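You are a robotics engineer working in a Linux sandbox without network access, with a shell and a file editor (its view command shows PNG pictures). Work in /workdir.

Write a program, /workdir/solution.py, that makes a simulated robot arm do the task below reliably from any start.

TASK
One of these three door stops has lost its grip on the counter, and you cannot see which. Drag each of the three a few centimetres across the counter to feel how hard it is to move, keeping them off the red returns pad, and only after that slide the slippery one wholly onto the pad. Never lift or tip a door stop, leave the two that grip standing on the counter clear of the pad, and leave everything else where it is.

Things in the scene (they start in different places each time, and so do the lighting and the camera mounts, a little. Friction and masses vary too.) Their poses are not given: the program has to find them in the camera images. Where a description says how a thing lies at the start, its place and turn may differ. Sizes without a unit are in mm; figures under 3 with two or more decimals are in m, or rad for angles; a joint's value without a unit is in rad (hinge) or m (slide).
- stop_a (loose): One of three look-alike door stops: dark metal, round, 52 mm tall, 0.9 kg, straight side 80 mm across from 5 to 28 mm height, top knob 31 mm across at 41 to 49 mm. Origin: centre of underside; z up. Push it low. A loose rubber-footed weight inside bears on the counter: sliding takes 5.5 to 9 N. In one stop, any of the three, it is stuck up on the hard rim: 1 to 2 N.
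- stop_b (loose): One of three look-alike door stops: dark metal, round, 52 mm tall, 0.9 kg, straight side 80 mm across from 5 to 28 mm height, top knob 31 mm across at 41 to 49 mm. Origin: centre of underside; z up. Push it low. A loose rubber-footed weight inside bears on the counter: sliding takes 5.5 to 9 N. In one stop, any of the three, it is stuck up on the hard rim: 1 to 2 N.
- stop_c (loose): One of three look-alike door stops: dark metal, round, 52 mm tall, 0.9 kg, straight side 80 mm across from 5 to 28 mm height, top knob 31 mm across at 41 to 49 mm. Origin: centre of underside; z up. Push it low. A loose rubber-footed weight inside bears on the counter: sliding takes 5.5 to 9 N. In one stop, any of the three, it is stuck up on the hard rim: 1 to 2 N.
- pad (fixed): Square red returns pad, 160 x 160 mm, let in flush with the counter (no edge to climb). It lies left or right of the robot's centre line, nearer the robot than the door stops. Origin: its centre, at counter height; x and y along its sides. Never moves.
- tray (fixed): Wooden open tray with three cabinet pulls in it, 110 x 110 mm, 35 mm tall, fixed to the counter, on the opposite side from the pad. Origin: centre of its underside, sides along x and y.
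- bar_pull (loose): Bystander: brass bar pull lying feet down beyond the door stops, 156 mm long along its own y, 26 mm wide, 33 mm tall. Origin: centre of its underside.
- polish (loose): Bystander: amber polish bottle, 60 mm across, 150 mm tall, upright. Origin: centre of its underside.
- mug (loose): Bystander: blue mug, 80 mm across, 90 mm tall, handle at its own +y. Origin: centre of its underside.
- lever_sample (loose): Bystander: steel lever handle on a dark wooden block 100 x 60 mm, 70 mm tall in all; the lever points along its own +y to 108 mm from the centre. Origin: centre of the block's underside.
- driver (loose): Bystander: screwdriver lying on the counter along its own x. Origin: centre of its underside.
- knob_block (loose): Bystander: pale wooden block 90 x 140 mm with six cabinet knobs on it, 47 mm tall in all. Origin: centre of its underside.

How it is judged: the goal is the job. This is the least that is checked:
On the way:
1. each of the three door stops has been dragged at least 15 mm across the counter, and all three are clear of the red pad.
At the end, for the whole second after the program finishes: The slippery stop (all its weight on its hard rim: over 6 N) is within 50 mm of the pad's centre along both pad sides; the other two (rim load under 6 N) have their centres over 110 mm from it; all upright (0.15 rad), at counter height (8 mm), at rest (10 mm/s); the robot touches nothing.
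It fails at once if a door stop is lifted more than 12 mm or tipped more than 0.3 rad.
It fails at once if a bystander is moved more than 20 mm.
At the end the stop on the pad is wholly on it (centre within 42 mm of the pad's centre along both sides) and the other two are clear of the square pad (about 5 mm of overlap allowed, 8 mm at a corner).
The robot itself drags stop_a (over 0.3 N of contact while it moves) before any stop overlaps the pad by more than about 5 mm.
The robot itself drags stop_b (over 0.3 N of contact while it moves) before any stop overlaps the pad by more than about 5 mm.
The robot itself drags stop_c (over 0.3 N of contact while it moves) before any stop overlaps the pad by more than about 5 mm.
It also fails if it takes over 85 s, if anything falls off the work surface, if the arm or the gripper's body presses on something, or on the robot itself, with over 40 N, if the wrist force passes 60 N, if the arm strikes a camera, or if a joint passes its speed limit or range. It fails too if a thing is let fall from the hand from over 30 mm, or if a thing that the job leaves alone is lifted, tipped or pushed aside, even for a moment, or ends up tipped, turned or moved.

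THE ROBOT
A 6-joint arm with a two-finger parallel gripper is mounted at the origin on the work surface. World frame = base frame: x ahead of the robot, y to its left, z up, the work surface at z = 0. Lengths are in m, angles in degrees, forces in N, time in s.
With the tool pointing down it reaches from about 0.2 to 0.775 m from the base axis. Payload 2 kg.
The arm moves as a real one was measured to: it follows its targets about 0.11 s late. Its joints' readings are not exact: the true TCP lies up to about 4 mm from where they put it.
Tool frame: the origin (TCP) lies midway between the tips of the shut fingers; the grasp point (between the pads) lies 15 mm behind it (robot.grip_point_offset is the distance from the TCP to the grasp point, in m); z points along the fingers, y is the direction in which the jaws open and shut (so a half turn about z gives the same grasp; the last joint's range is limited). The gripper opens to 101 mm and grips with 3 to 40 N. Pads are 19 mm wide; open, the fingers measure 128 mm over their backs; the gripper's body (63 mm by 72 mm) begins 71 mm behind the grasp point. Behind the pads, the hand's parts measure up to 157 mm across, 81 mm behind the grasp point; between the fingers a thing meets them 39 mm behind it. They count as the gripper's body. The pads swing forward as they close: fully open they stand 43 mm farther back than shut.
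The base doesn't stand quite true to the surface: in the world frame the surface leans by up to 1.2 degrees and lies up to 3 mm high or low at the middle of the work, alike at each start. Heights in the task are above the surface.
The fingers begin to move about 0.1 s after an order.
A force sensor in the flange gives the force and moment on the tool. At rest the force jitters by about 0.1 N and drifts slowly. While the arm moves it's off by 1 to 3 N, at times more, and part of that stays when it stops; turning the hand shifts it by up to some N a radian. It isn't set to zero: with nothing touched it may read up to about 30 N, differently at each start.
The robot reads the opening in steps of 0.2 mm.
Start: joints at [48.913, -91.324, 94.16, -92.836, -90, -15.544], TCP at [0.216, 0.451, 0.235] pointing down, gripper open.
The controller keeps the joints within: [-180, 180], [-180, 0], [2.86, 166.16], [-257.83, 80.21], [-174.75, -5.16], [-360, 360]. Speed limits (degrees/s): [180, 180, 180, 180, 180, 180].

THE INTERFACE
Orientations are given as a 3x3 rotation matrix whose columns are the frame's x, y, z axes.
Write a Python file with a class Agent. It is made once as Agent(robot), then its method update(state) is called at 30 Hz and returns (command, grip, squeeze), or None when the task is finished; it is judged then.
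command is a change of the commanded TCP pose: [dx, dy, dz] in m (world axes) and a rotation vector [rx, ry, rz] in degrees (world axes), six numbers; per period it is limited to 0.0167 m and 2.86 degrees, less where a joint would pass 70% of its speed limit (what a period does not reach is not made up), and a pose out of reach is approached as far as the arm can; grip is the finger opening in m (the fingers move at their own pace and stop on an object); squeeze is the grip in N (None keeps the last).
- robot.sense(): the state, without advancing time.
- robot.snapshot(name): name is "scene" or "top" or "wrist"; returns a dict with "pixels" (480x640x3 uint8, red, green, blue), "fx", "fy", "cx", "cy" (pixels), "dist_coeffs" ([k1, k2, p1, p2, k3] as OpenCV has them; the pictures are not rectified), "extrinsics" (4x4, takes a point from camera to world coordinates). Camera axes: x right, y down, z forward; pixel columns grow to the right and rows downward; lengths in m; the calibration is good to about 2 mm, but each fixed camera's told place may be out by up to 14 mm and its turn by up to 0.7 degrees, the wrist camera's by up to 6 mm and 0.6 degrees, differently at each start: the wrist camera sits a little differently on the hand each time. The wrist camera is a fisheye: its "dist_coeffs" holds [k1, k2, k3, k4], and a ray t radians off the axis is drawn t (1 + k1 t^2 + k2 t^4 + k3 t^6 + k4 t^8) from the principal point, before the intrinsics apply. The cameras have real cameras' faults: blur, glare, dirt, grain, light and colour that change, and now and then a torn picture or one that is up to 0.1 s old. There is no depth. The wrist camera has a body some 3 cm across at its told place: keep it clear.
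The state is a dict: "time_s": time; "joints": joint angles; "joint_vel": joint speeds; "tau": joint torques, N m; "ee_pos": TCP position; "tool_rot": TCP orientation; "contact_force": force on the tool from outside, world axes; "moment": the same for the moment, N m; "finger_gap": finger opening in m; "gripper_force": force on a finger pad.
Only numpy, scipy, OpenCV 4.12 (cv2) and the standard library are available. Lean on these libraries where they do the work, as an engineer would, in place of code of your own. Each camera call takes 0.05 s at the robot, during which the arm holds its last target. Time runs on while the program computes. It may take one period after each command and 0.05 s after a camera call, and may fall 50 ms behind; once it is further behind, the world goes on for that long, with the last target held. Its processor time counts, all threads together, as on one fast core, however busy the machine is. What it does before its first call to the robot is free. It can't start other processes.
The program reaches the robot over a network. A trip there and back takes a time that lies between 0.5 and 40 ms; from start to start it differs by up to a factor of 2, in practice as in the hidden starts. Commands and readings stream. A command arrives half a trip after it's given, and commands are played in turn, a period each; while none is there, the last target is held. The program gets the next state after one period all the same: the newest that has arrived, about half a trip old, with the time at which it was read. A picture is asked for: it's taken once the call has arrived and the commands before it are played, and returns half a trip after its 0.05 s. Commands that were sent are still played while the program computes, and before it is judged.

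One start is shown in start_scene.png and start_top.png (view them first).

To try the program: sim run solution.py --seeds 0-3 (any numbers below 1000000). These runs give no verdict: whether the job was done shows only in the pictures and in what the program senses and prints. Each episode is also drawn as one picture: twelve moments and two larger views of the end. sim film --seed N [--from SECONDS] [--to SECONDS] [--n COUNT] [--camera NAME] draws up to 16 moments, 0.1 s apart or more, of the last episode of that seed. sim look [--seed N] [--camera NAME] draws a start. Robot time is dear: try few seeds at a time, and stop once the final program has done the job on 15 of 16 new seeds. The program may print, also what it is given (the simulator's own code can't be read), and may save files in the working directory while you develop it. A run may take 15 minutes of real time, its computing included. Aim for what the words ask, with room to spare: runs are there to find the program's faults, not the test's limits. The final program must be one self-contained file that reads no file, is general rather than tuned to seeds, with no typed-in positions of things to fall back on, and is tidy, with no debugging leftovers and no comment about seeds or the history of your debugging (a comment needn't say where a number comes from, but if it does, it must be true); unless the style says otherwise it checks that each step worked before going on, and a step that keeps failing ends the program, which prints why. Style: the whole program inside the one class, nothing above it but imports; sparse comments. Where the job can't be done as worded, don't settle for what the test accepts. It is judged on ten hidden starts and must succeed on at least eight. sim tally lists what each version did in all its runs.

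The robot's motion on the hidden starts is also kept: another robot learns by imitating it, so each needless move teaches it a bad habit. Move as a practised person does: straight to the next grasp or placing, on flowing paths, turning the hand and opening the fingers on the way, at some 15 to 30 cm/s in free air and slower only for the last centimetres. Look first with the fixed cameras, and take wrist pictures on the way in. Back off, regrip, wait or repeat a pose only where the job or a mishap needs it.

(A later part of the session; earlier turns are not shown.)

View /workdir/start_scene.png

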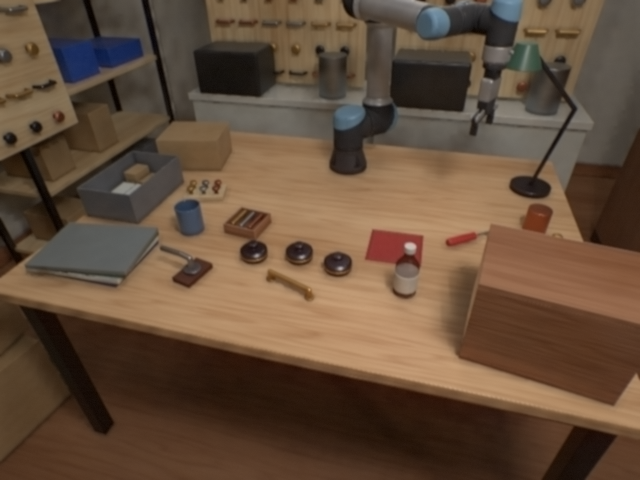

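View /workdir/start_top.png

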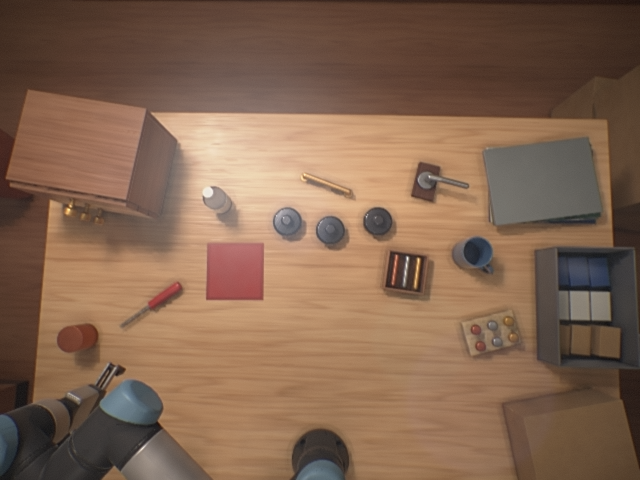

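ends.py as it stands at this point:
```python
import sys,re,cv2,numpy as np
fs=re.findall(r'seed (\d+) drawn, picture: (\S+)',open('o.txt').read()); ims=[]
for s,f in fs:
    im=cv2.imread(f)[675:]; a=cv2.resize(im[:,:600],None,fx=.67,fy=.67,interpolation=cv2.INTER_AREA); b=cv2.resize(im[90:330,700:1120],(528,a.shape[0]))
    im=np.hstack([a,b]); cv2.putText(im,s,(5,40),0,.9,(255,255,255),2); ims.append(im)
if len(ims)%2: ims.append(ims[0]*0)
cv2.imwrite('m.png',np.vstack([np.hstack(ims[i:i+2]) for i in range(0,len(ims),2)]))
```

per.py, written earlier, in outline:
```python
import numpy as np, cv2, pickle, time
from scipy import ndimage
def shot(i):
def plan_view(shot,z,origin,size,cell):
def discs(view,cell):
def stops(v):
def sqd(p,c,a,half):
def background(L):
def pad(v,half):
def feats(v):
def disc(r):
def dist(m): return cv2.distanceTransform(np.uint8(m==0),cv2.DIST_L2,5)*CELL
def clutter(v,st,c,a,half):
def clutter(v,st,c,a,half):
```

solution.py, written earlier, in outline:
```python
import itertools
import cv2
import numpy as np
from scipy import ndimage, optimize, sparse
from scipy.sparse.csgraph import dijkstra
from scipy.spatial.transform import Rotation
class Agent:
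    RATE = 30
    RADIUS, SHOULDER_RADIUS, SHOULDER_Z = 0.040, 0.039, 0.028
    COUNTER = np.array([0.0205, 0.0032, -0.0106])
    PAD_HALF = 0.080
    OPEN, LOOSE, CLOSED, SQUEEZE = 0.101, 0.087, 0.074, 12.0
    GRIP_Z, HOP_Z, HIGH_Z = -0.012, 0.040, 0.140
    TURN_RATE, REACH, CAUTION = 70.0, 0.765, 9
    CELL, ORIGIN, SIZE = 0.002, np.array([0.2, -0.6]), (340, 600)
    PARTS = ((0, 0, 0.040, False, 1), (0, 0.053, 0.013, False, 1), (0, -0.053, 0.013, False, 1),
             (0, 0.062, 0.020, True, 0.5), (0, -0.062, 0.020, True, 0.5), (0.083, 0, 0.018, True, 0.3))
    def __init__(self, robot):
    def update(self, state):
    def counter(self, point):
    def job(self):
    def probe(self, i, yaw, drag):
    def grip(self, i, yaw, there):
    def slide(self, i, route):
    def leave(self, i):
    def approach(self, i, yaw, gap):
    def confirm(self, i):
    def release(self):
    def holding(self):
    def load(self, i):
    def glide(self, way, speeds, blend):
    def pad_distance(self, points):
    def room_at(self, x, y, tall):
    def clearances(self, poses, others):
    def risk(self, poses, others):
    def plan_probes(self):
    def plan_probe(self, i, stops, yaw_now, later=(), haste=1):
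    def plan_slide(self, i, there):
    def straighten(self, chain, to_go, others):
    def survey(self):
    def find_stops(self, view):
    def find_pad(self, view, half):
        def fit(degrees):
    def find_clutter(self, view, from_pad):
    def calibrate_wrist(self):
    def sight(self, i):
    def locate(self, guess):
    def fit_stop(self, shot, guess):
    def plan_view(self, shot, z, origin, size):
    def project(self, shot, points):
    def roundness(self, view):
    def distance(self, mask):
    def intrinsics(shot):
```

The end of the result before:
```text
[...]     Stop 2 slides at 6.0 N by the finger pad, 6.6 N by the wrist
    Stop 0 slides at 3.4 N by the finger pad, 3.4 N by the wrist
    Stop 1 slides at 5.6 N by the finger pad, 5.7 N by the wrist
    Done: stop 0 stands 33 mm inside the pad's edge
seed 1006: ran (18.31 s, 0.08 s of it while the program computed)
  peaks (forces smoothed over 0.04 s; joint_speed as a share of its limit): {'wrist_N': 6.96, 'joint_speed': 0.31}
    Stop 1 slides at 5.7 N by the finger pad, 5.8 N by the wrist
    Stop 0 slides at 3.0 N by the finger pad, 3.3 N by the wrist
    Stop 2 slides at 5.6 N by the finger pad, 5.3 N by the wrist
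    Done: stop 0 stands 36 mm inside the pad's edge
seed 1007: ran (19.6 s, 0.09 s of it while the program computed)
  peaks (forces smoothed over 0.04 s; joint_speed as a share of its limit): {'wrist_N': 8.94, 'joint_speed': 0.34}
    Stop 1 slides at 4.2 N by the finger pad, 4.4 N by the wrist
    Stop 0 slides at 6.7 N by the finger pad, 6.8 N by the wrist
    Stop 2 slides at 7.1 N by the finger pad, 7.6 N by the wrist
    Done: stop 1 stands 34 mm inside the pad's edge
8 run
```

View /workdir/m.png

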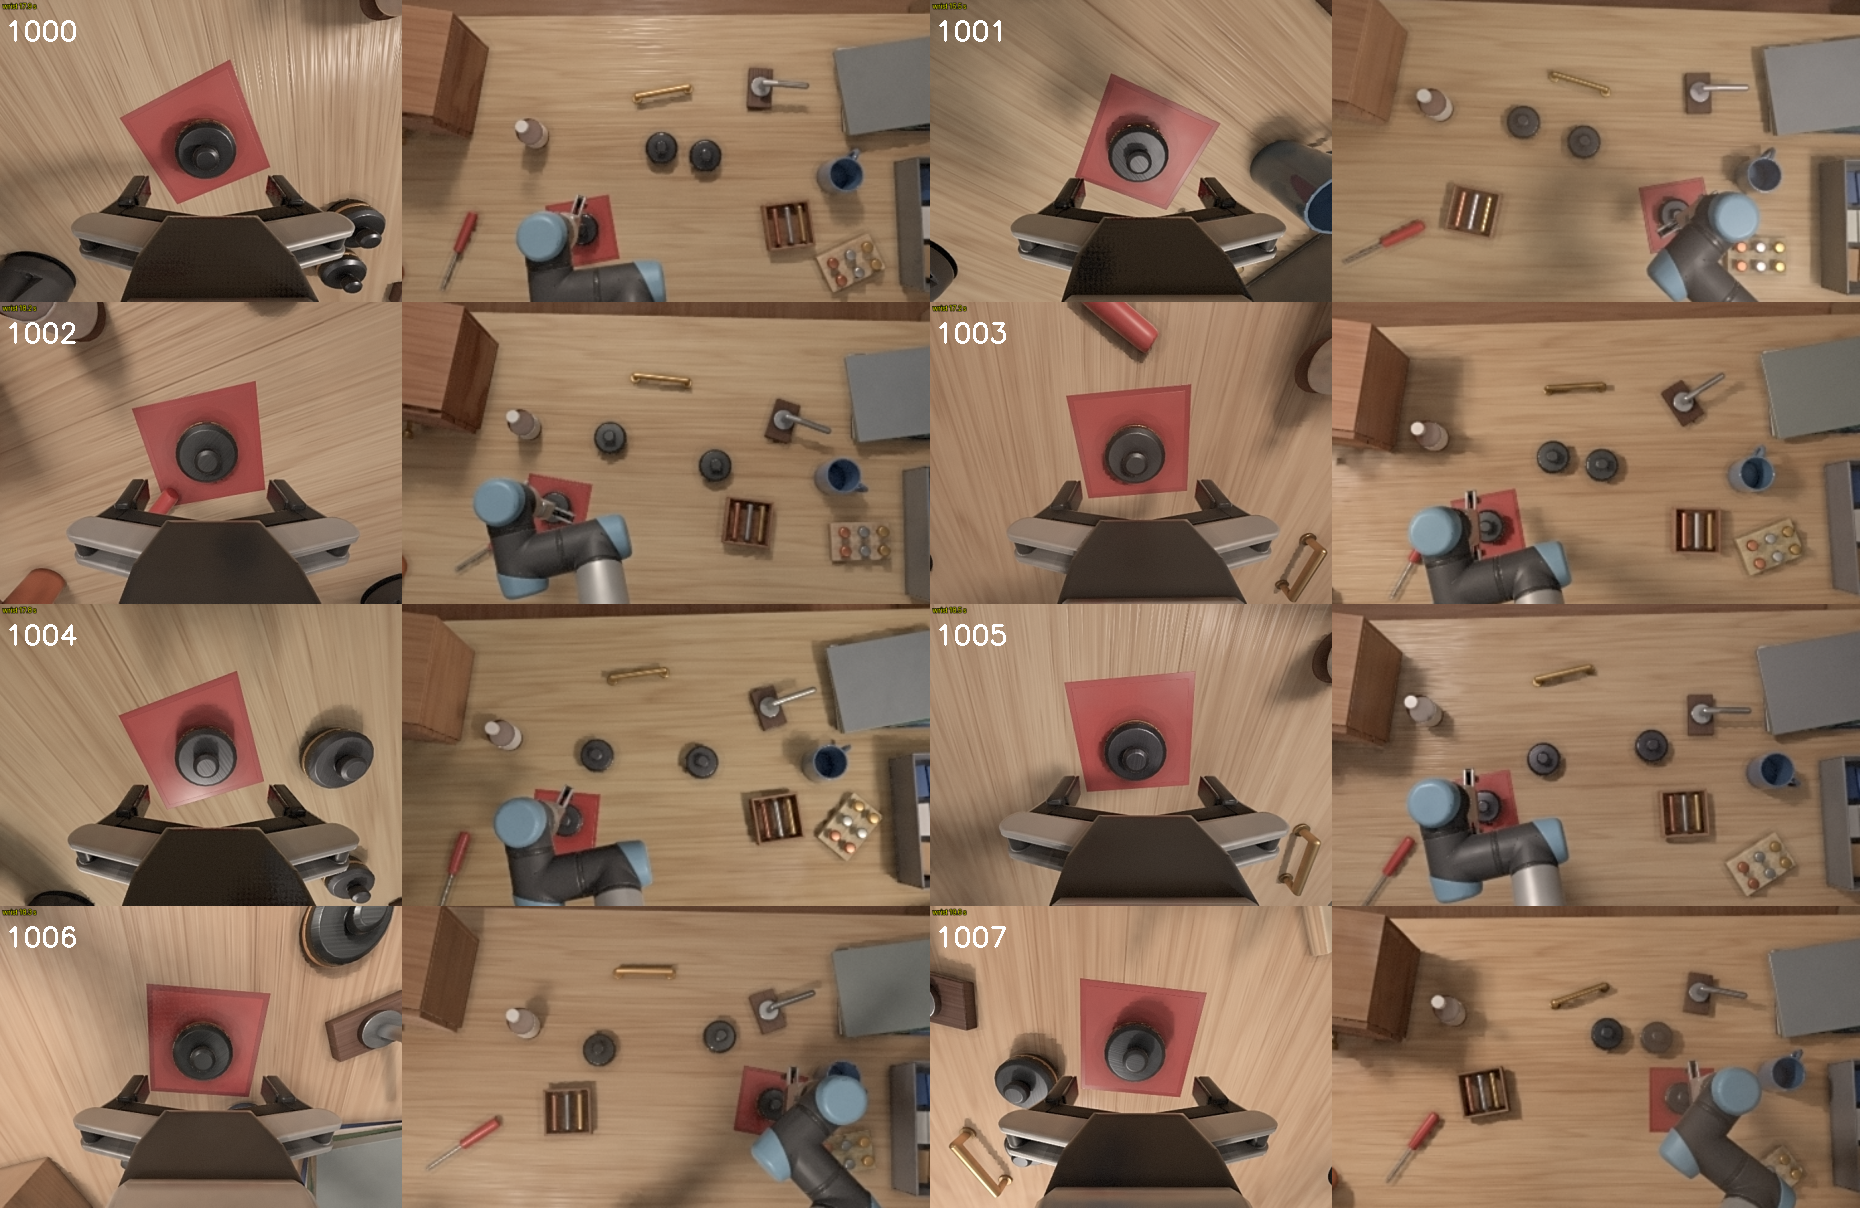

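```bash
cd /workdir; sim run solution.py --seeds 1008-1015 | tee o.txt | grep -v -E "drawn|printed"; cp o.txt o2.txt; python3 ends.py; sim film --seed 1007 --from 0 --to 19.5 --n 2 --camera top; sim film --seed 1007 --from 6.5 --to 18.5 --n 16 --camera wrist
```

View /workdir/m.png

```text
seed 1008: ran (15.58 s, 0.09 s of it while the program computed)
  peaks (forces smoothed over 0.04 s; joint_speed as a share of its limit): {'wrist_N': 8.71, 'joint_speed': 0.29}
    Stop 2 slides at 6.5 N by the finger pad, 6.6 N by the wrist
    Stop 0 slides at 5.7 N by the finger pad, 6.6 N by the wrist
    Stop 1 slides at 3.4 N by the finger pad, 3.2 N by the wrist
    Done: stop 1 stands 38 mm inside the pad's edge
seed 1009: ran (18.69 s, 0.09 s of it while the program computed)
  peaks (forces smoothed over 0.04 s; joint_speed as a share of its limit): {'wrist_N': 5.68, 'joint_speed': 0.19}
    Stop 0 slides at 5.4 N by the finger pad, 5.6 N by the wrist
    Stop 1 slides at 3.0 N by the finger pad, 3.7 N by the wrist
    Stop 2 slides at 5.2 N by the finger pad, 5.5 N by the wrist
    Done: stop 1 stands 32 mm inside the pad's edge
seed 1010: ran (17.58 s, 0.08 s of it while the program computed)
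  peaks (forces smoothed over 0.04 s; joint_speed as a share of its limit): {'wrist_N': 6.01, 'joint_speed': 0.18}
    Stop 2 slides at 3.4 N by the finger pad, 3.6 N by the wrist
    Stop 1 slides at 6.0 N by the finger pad, 5.8 N by the wrist
    Stop 0 slides at 5.9 N by the finger pad, 6.3 N by the wrist
    Done: stop 2 stands 32 mm inside the pad's edge
seed 1011: ran (19.28 s, 0.1 s of it while the program computed)
  peaks (forces smoothed over 0.04 s; joint_speed as a share of its limit): {'wrist_N': 5.74, 'joint_speed': 0.26}
    Stop 1 slides at 3.1 N by the finger pad, 3.2 N by the wrist
    Stop 0 slides at 5.3 N by the finger pad, 5.5 N by the wrist
    Stop 2 slides at 5.2 N by the finger pad, 5.2 N by the wrist
    Done: stop 1 stands 35 mm inside the pad's edge
seed 1012: ran (17.85 s, 0.07 s of it while the program computed)
  peaks (forces smoothed over 0.04 s; joint_speed as a share of its limit): {'wrist_N': 8.47, 'joint_speed': 0.24}
    Stop 1 slides at 5.7 N by the finger pad, 6.3 N by the wrist
    Stop 0 slides at 3.6 N by the finger pad, 3.7 N by the wrist
    Stop 2 slides at 6.2 N by the finger pad, 6.7 N by the wrist
    Done: stop 0 stands 12 mm inside the pad's edge
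seed 1013: ran (18.12 s, 0.08 s of it while the program computed)
  peaks (forces smoothed over 0.04 s; joint_speed as a share of its limit): {'wrist_N': 5.46, 'joint_speed': 0.34}
    Stop 2 slides at 5.5 N by the finger pad, 6.1 N by the wrist
    Stop 1 slides at 3.2 N by the finger pad, 2.9 N by the wrist
    Stop 0 slides at 5.4 N by the finger pad, 6.0 N by the wrist
    Done: stop 1 stands 32 mm inside the pad's edge
seed 1014: ran (18.12 s, 0.09 s of it while the program computed)
  peaks (forces smoothed over 0.04 s; joint_speed as a share of its limit): {'wrist_N': 7.14, 'joint_speed': 0.17}
    Stop 0 slides at 5.7 N by the finger pad, 6.0 N by the wrist
    Stop 2 slides at 2.9 N by the finger pad, 3.5 N by the wrist
    Stop 1 slides at 4.9 N by the finger pad, 5.9 N by the wrist
    Done: stop 2 stands 33 mm inside the pad's edge
seed 1015: ran (18.51 s, 0.11 s of it while the program computed)
  peaks (forces smoothed over 0.04 s; joint_speed as a share of its limit): {'wrist_N': 8.5, 'joint_speed': 0.47}
    Stop 2 slides at 6.1 N by the finger pad, 6.4 N by the wrist
    Stop 0 slides at 6.9 N by the finger pad, 7.6 N by the wrist
    Stop 1 slides at 3.9 N by the finger pad, 3.8 N by the wrist
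    Done: stop 1 stands 31 mm inside the pad's edge
8 run
picture: /workdir/pics/part_0_1007.png
picture: /workdir/pics/part_1_1007.png
```

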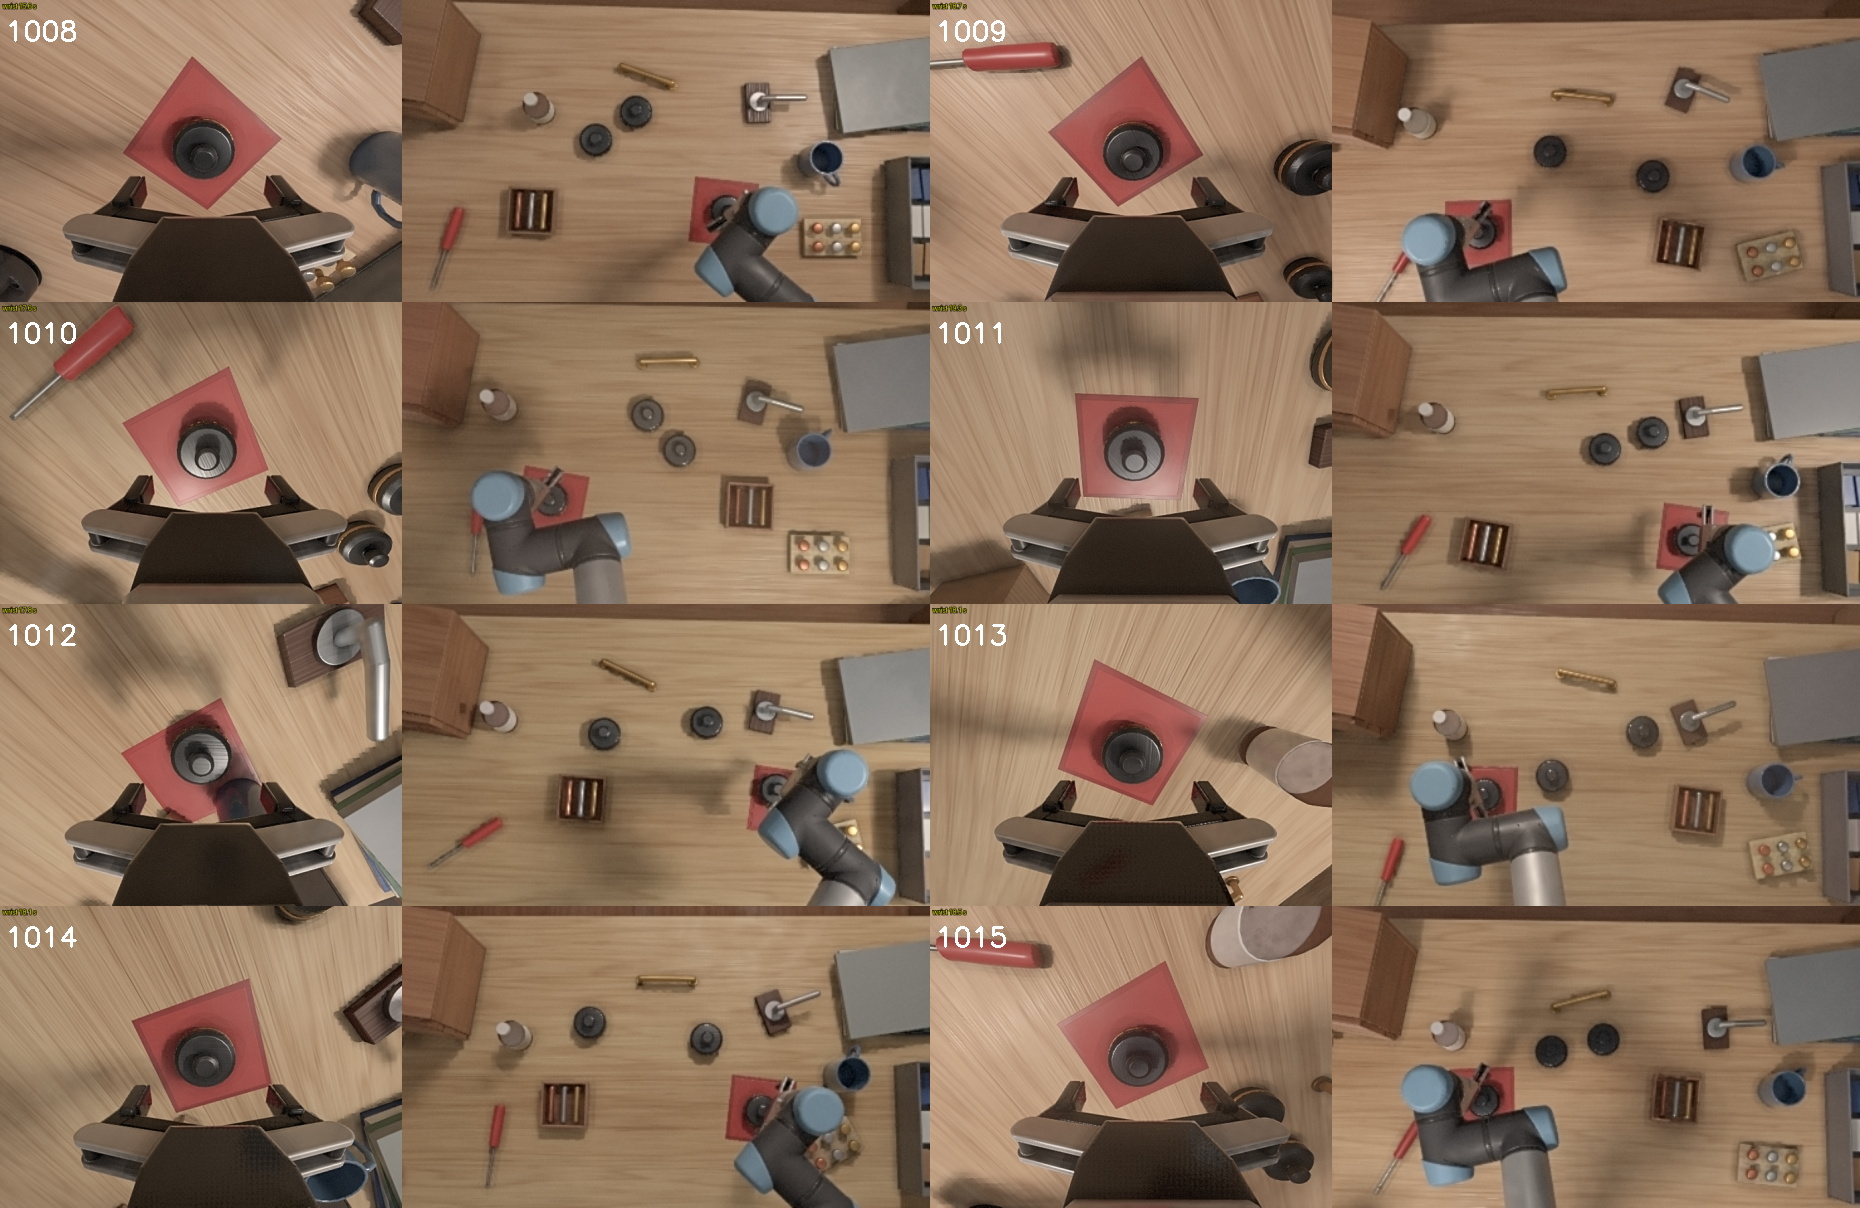

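```bash
cd /workdir; cat > cmp.py <<'E'
import subprocess,re,cv2,numpy as np
txt=open('o1.txt').read()+open('o2.txt').read(); ims=[]
for s,T in re.findall(r'seed (\d+): ran \(([\d.]+)',txt):
    f=subprocess.run(f'sim film --seed {s} --from 0 --to {float(T)-.1:.1f} --n 2 --camera top',shell=True,capture_output=True,text=True).stdout.split()[-1]
    im=cv2.imread(f); h,w=im.shape[:2]; w=h*4//3
    g=[cv2.GaussianBlur(cv2.cvtColor(im[:,k*w:(k+1)*w],cv2.COLOR_BGR2GRAY),(0,0),.6).astype(np.float32) for k in(0,1)]
    g=[np.uint8(np.clip(x/np.median(x)*140,0,255)) for x in g]
    o=np.dstack([g[1],g[1],g[0]])[int(.22*h):int(.78*h),int(.15*w):int(.85*w)]; o=cv2.resize(o,(490,294),interpolation=cv2.INTER_CUBIC); cv2.putText(o,s,(3,18),0,.6,(255,255,255),2); ims.append(o)
print(im.shape)
cv2.imwrite('m.png',np.vstack([np.hstack(ims[i:i+4]) for i in range(0,16,4)]))
E
python3 cmp.py; cp $(sim film --seed 1012 --from 13.5 --to 17.2 --n 12 --camera wrist | awk '{print $2}') m2.png; cp $(sim film --seed 1012 --from 13.5 --to 17.2 --n 12 --camera scene | awk '{print $2}') m3.png
```

View /workdir/m.png

View /workdir/m2.png

View /workdir/m3.png

View /workdir/pics/part_1_1007.png

```text
(450, 1200, 3)
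```

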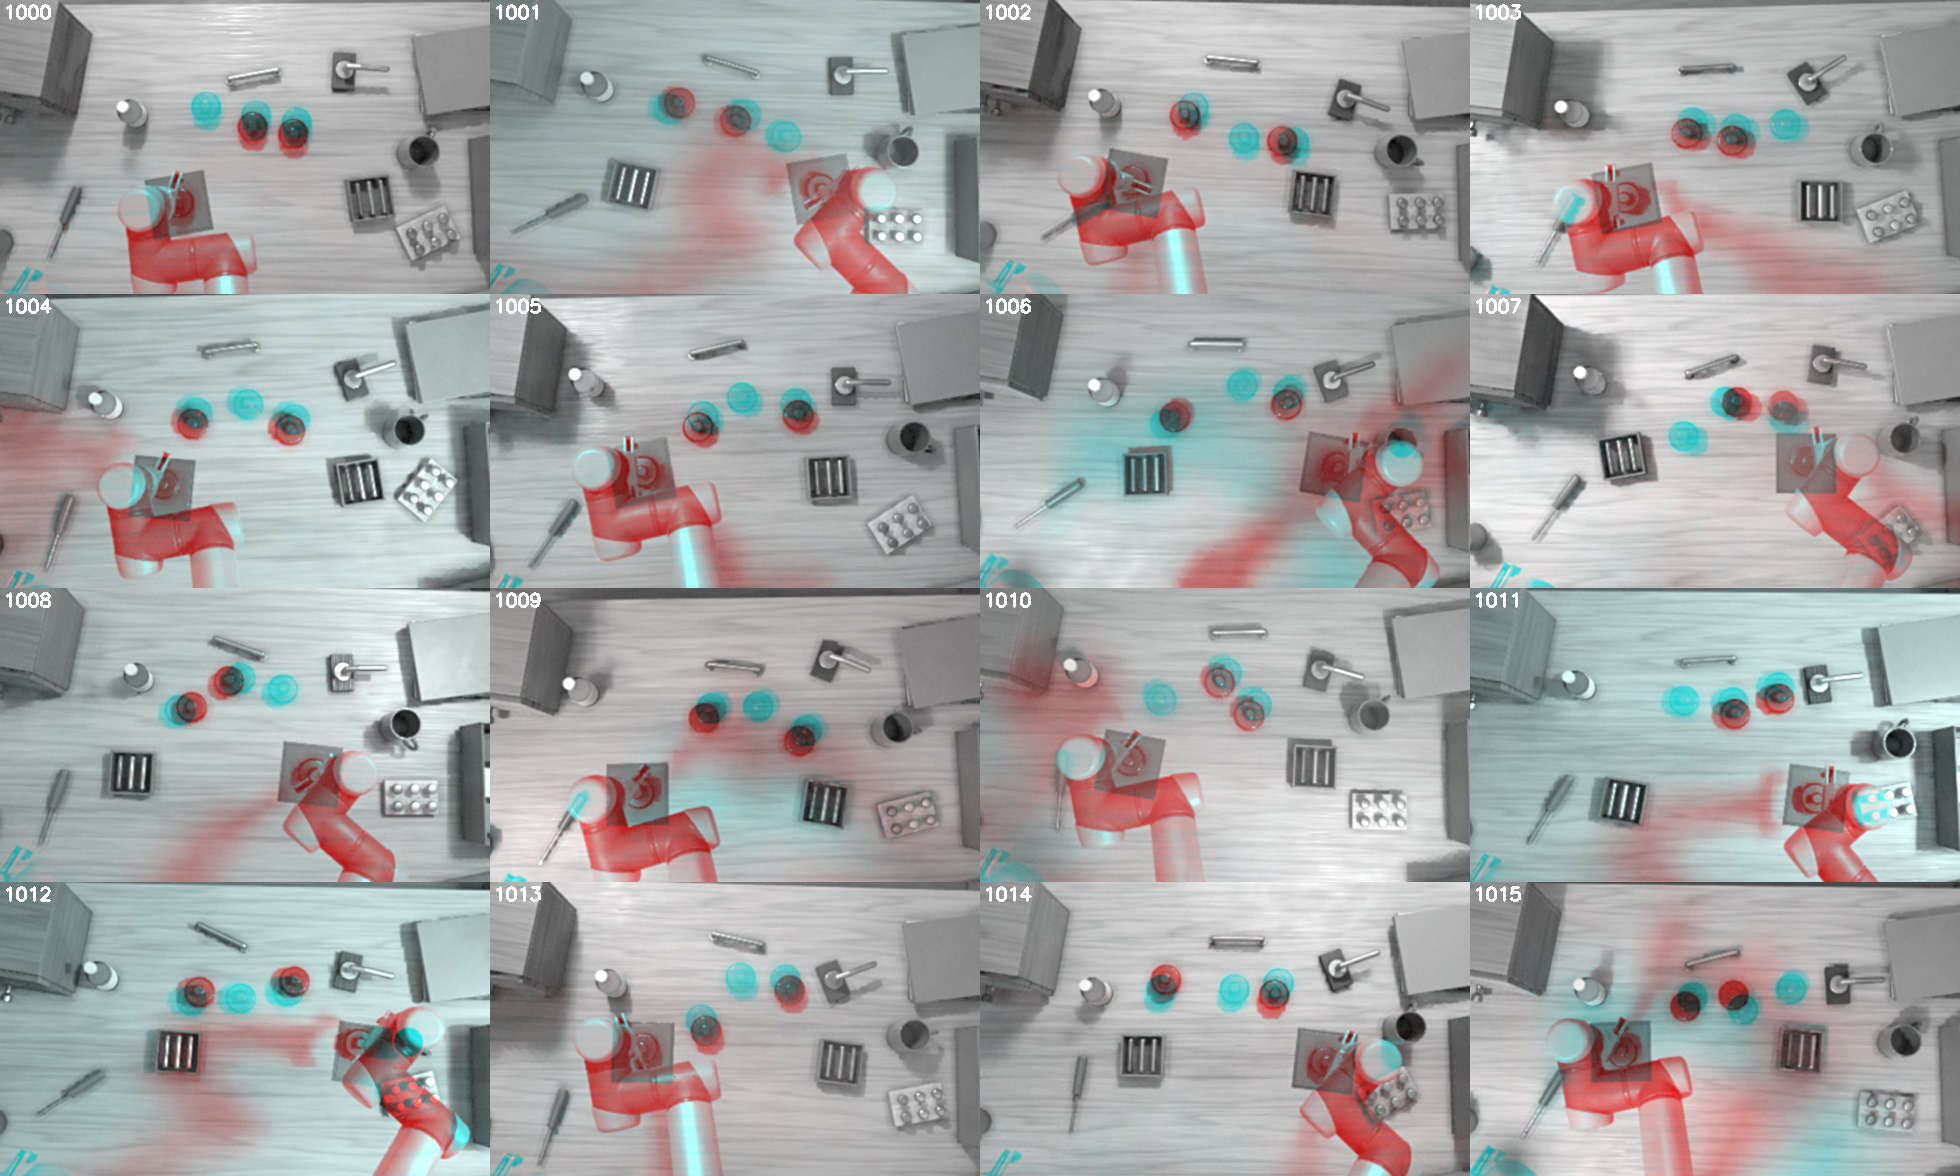

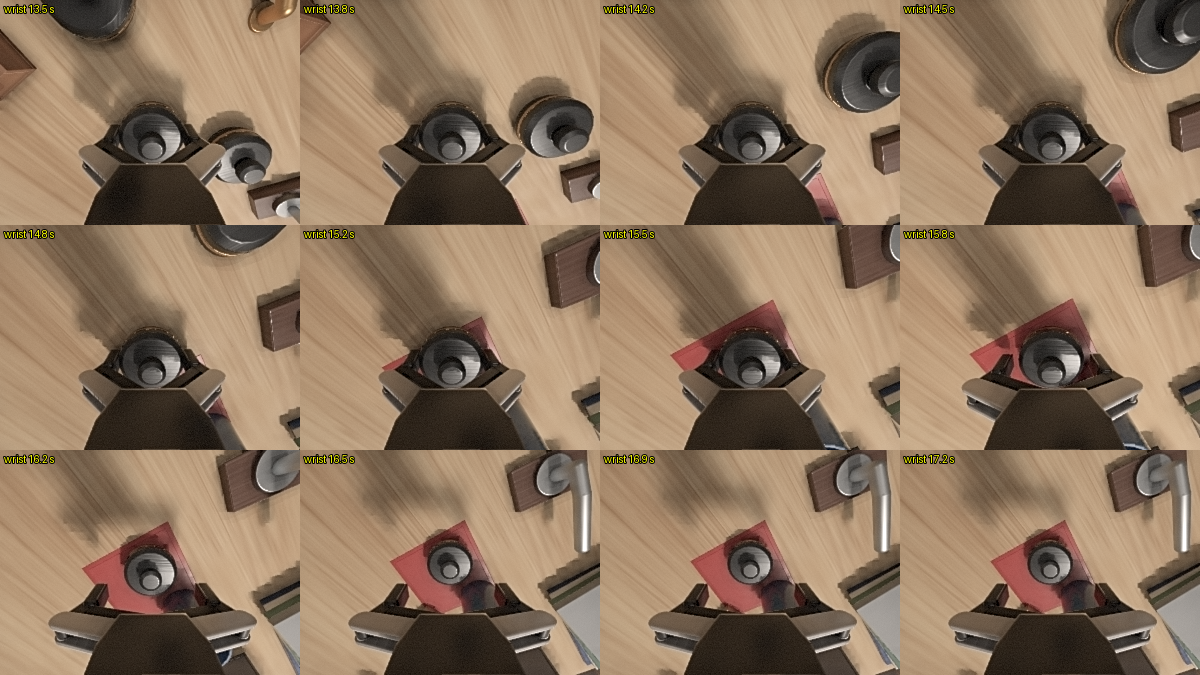

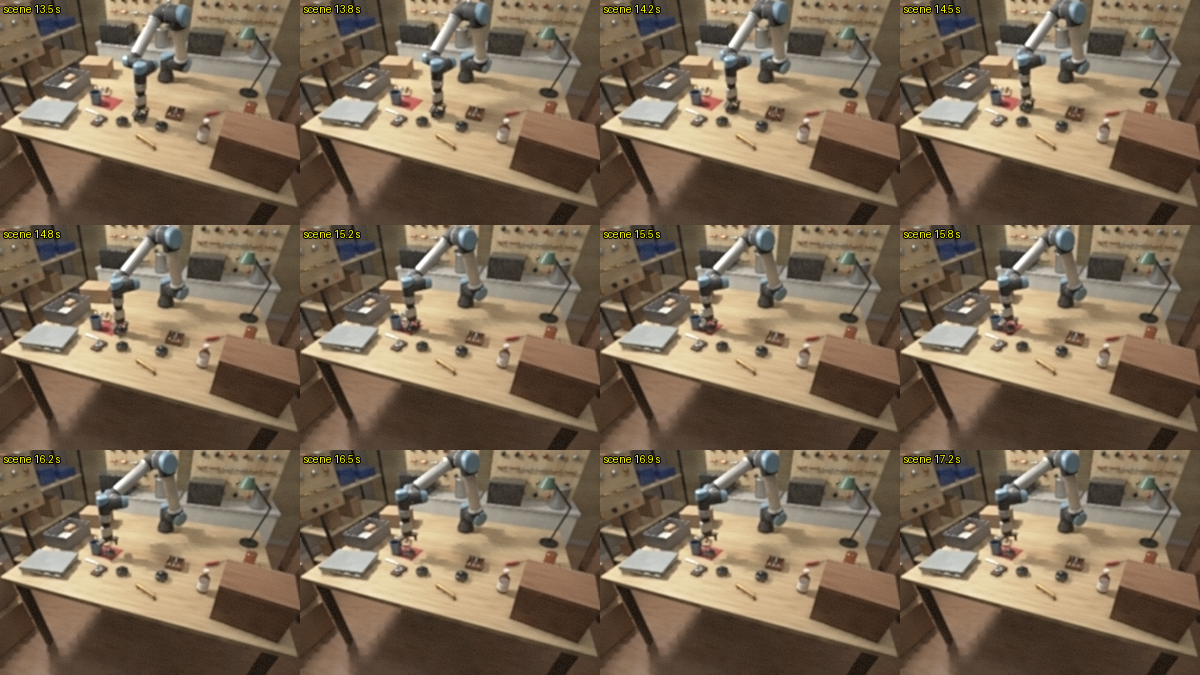

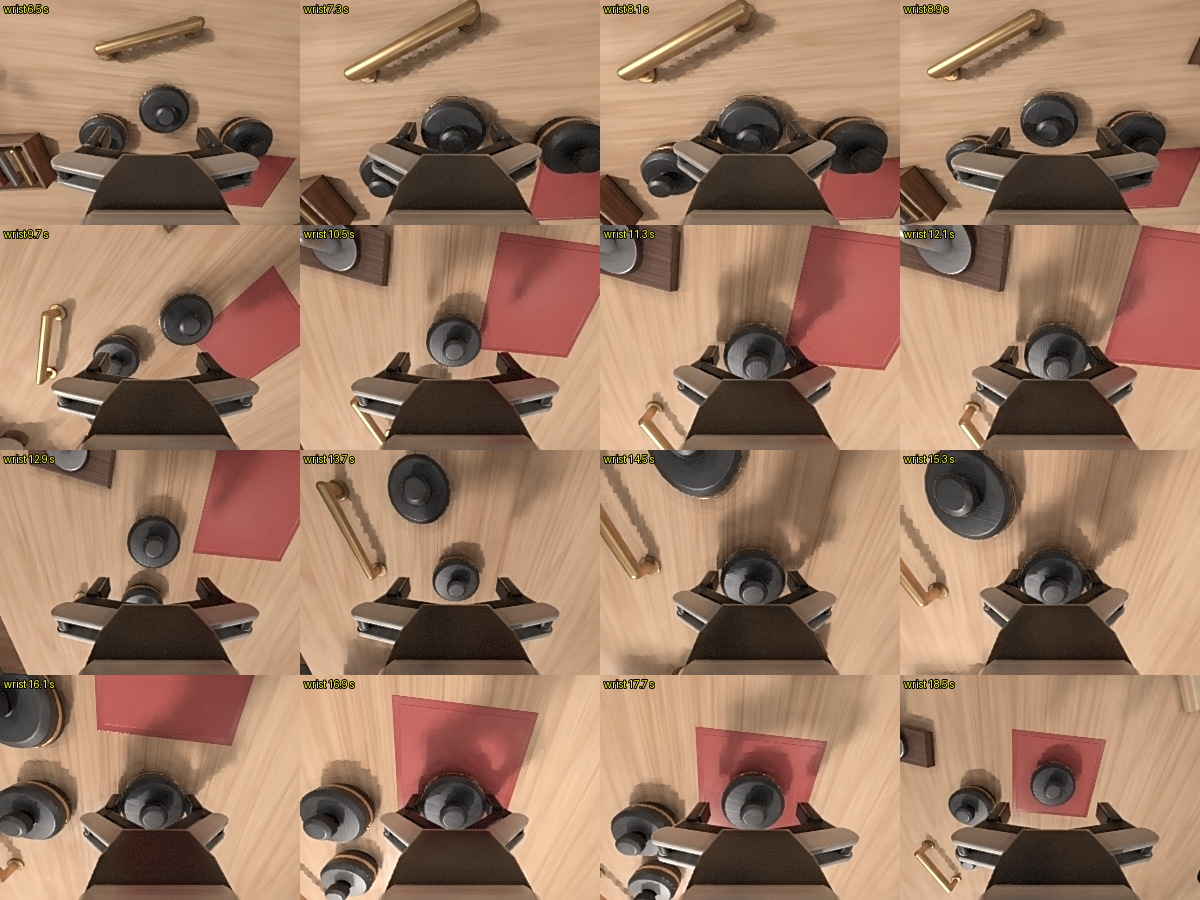

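```bash
cd /workdir; f=$(sim film --seed 1012 --from 0 --to 17.7 --n 2 --camera scene | awk '{print $2}'); python3 - $f <<'E'
import sys,cv2,numpy as np
from solution import Agent
from per import shot
im=cv2.imread(sys.argv[1]); g=[cv2.cvtColor(im[:,k*600:(k+1)*600],cv2.COLOR_BGR2GRAY) for k in(0,1)]
c=lambda x:cv2.resize(x[150:250,150:270],None,fx=4,fy=4,interpolation=cv2.INTER_CUBIC)
cv2.imwrite('m.png',np.hstack([c(im[:,:600]),c(im[:,600:]),c(np.dstack([g[1],g[1],g[0]]))]))
class R:
    def snapshot(s,n): return s.p
o=[]
for i in range(80):
    r=R(); r.p=shot(i); a=Agent(r); a.survey(); d=(a.pad_distance(a.stops).min()-.04)*1e3
    if d<0: o.append((i,round(d)))
print(o)
E
sim tally | tail -8
```

View /workdir/m.png

```text
[(16, -1), (21, -14), (22, -20), (23, -18), (42, -3), (57, -12), (68, -11), (74, -4)]
version 4, dbg.py: 2 runs, on seeds 0-1; peak wrist force 10 N, highest fall 0 mm, largest shift of a thing to be left alone 32 mm
version 5, dbg.py: 1 runs, on seeds 0; peak wrist force 10 N, highest fall 0 mm, largest shift of a thing to be left alone 31 mm
version 6, dbg.py: 1 runs, on seeds 0; peak wrist force 11 N, highest fall 0 mm, largest shift of a thing to be left alone 67 mm
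version 7, dbg.py: 2 runs, on seeds 0-1; peak wrist force 8 N, highest fall 0 mm, largest shift of a thing to be left alone 312 mm
version 8, dbg.py: 3 runs, on seeds 0,6,14; peak wrist force 1 N, highest fall 0 mm, largest shift of a thing to be left alone 0 mm
version 9, dbg.py: 6 runs, on seeds 10-11,23,65,72,79; peak wrist force 10 N, highest fall 0 mm, largest shift of a thing to be left alone 468 mm
version 10, dbg.py: 1 runs, on seeds 72; peak wrist force 10 N, highest fall 0 mm, largest shift of a thing to be left alone 416 mm
version 11, solution.py as it stands: 16 runs, on seeds 1000-1015; peak wrist force 9 N, highest fall 0 mm, largest shift of a thing to be left alone 470 mm
```

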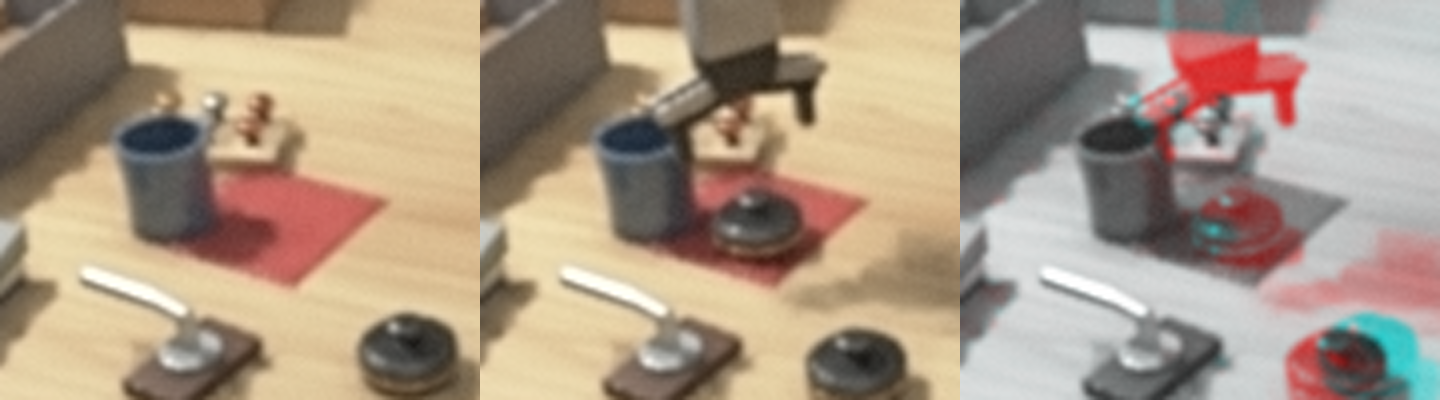

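```bash
cd /workdir; for k in 0 2; do cat solution.py > only$k.py; cat >> only$k.py <<E

Base=Agent
class Agent(Base):
    def job(s):
        s.survey(); s.calibrate_wrist(); _,yaw,drag=s.plan_probe($k,s.stops,s.pose[3])
        yield from s.probe($k,yaw,drag); print('drag',np.linalg.norm(drag))
        yield from s.release()
E
sim run only$k.py --seeds 0 | grep -E "Stop|drag"; done; sim tally | tail -3
```

```text
    Stop 0 slides at 5.2 N by the finger pad, 5.3 N by the wrist
    drag 0.032
    Stop 2 slides at 5.2 N by the finger pad, 5.4 N by the wrist
    drag 0.032
version 11, solution.py as it stands: 16 runs, on seeds 1000-1015; peak wrist force 9 N, highest fall 0 mm, largest shift of a thing to be left alone 470 mm
version 12, only0.py: 1 runs, on seeds 0; peak wrist force 5 N, highest fall 0 mm, largest shift of a thing to be left alone 29 mm
version 13, only2.py: 1 runs, on seeds 0; peak wrist force 5 N, highest fall 0 mm, largest shift of a thing to be left alone 29 mm
```

```bash
cd /workdir; mkdir -p dev; for f in *.py *.txt m*.png dat looks; do [ "$f" != solution.py ] && mv "$f" dev/; done; rm -rf __pycache__; ls; sim tally | grep "as it stands"
```

```text
dev
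pics
solution.py
start_scene.png
start_top.png
version 11, solution.py as it stands: 16 runs, on seeds 1000-1015; peak wrist force 9 N, highest fall 0 mm, largest shift of a thing to be left alone 470 mm
```

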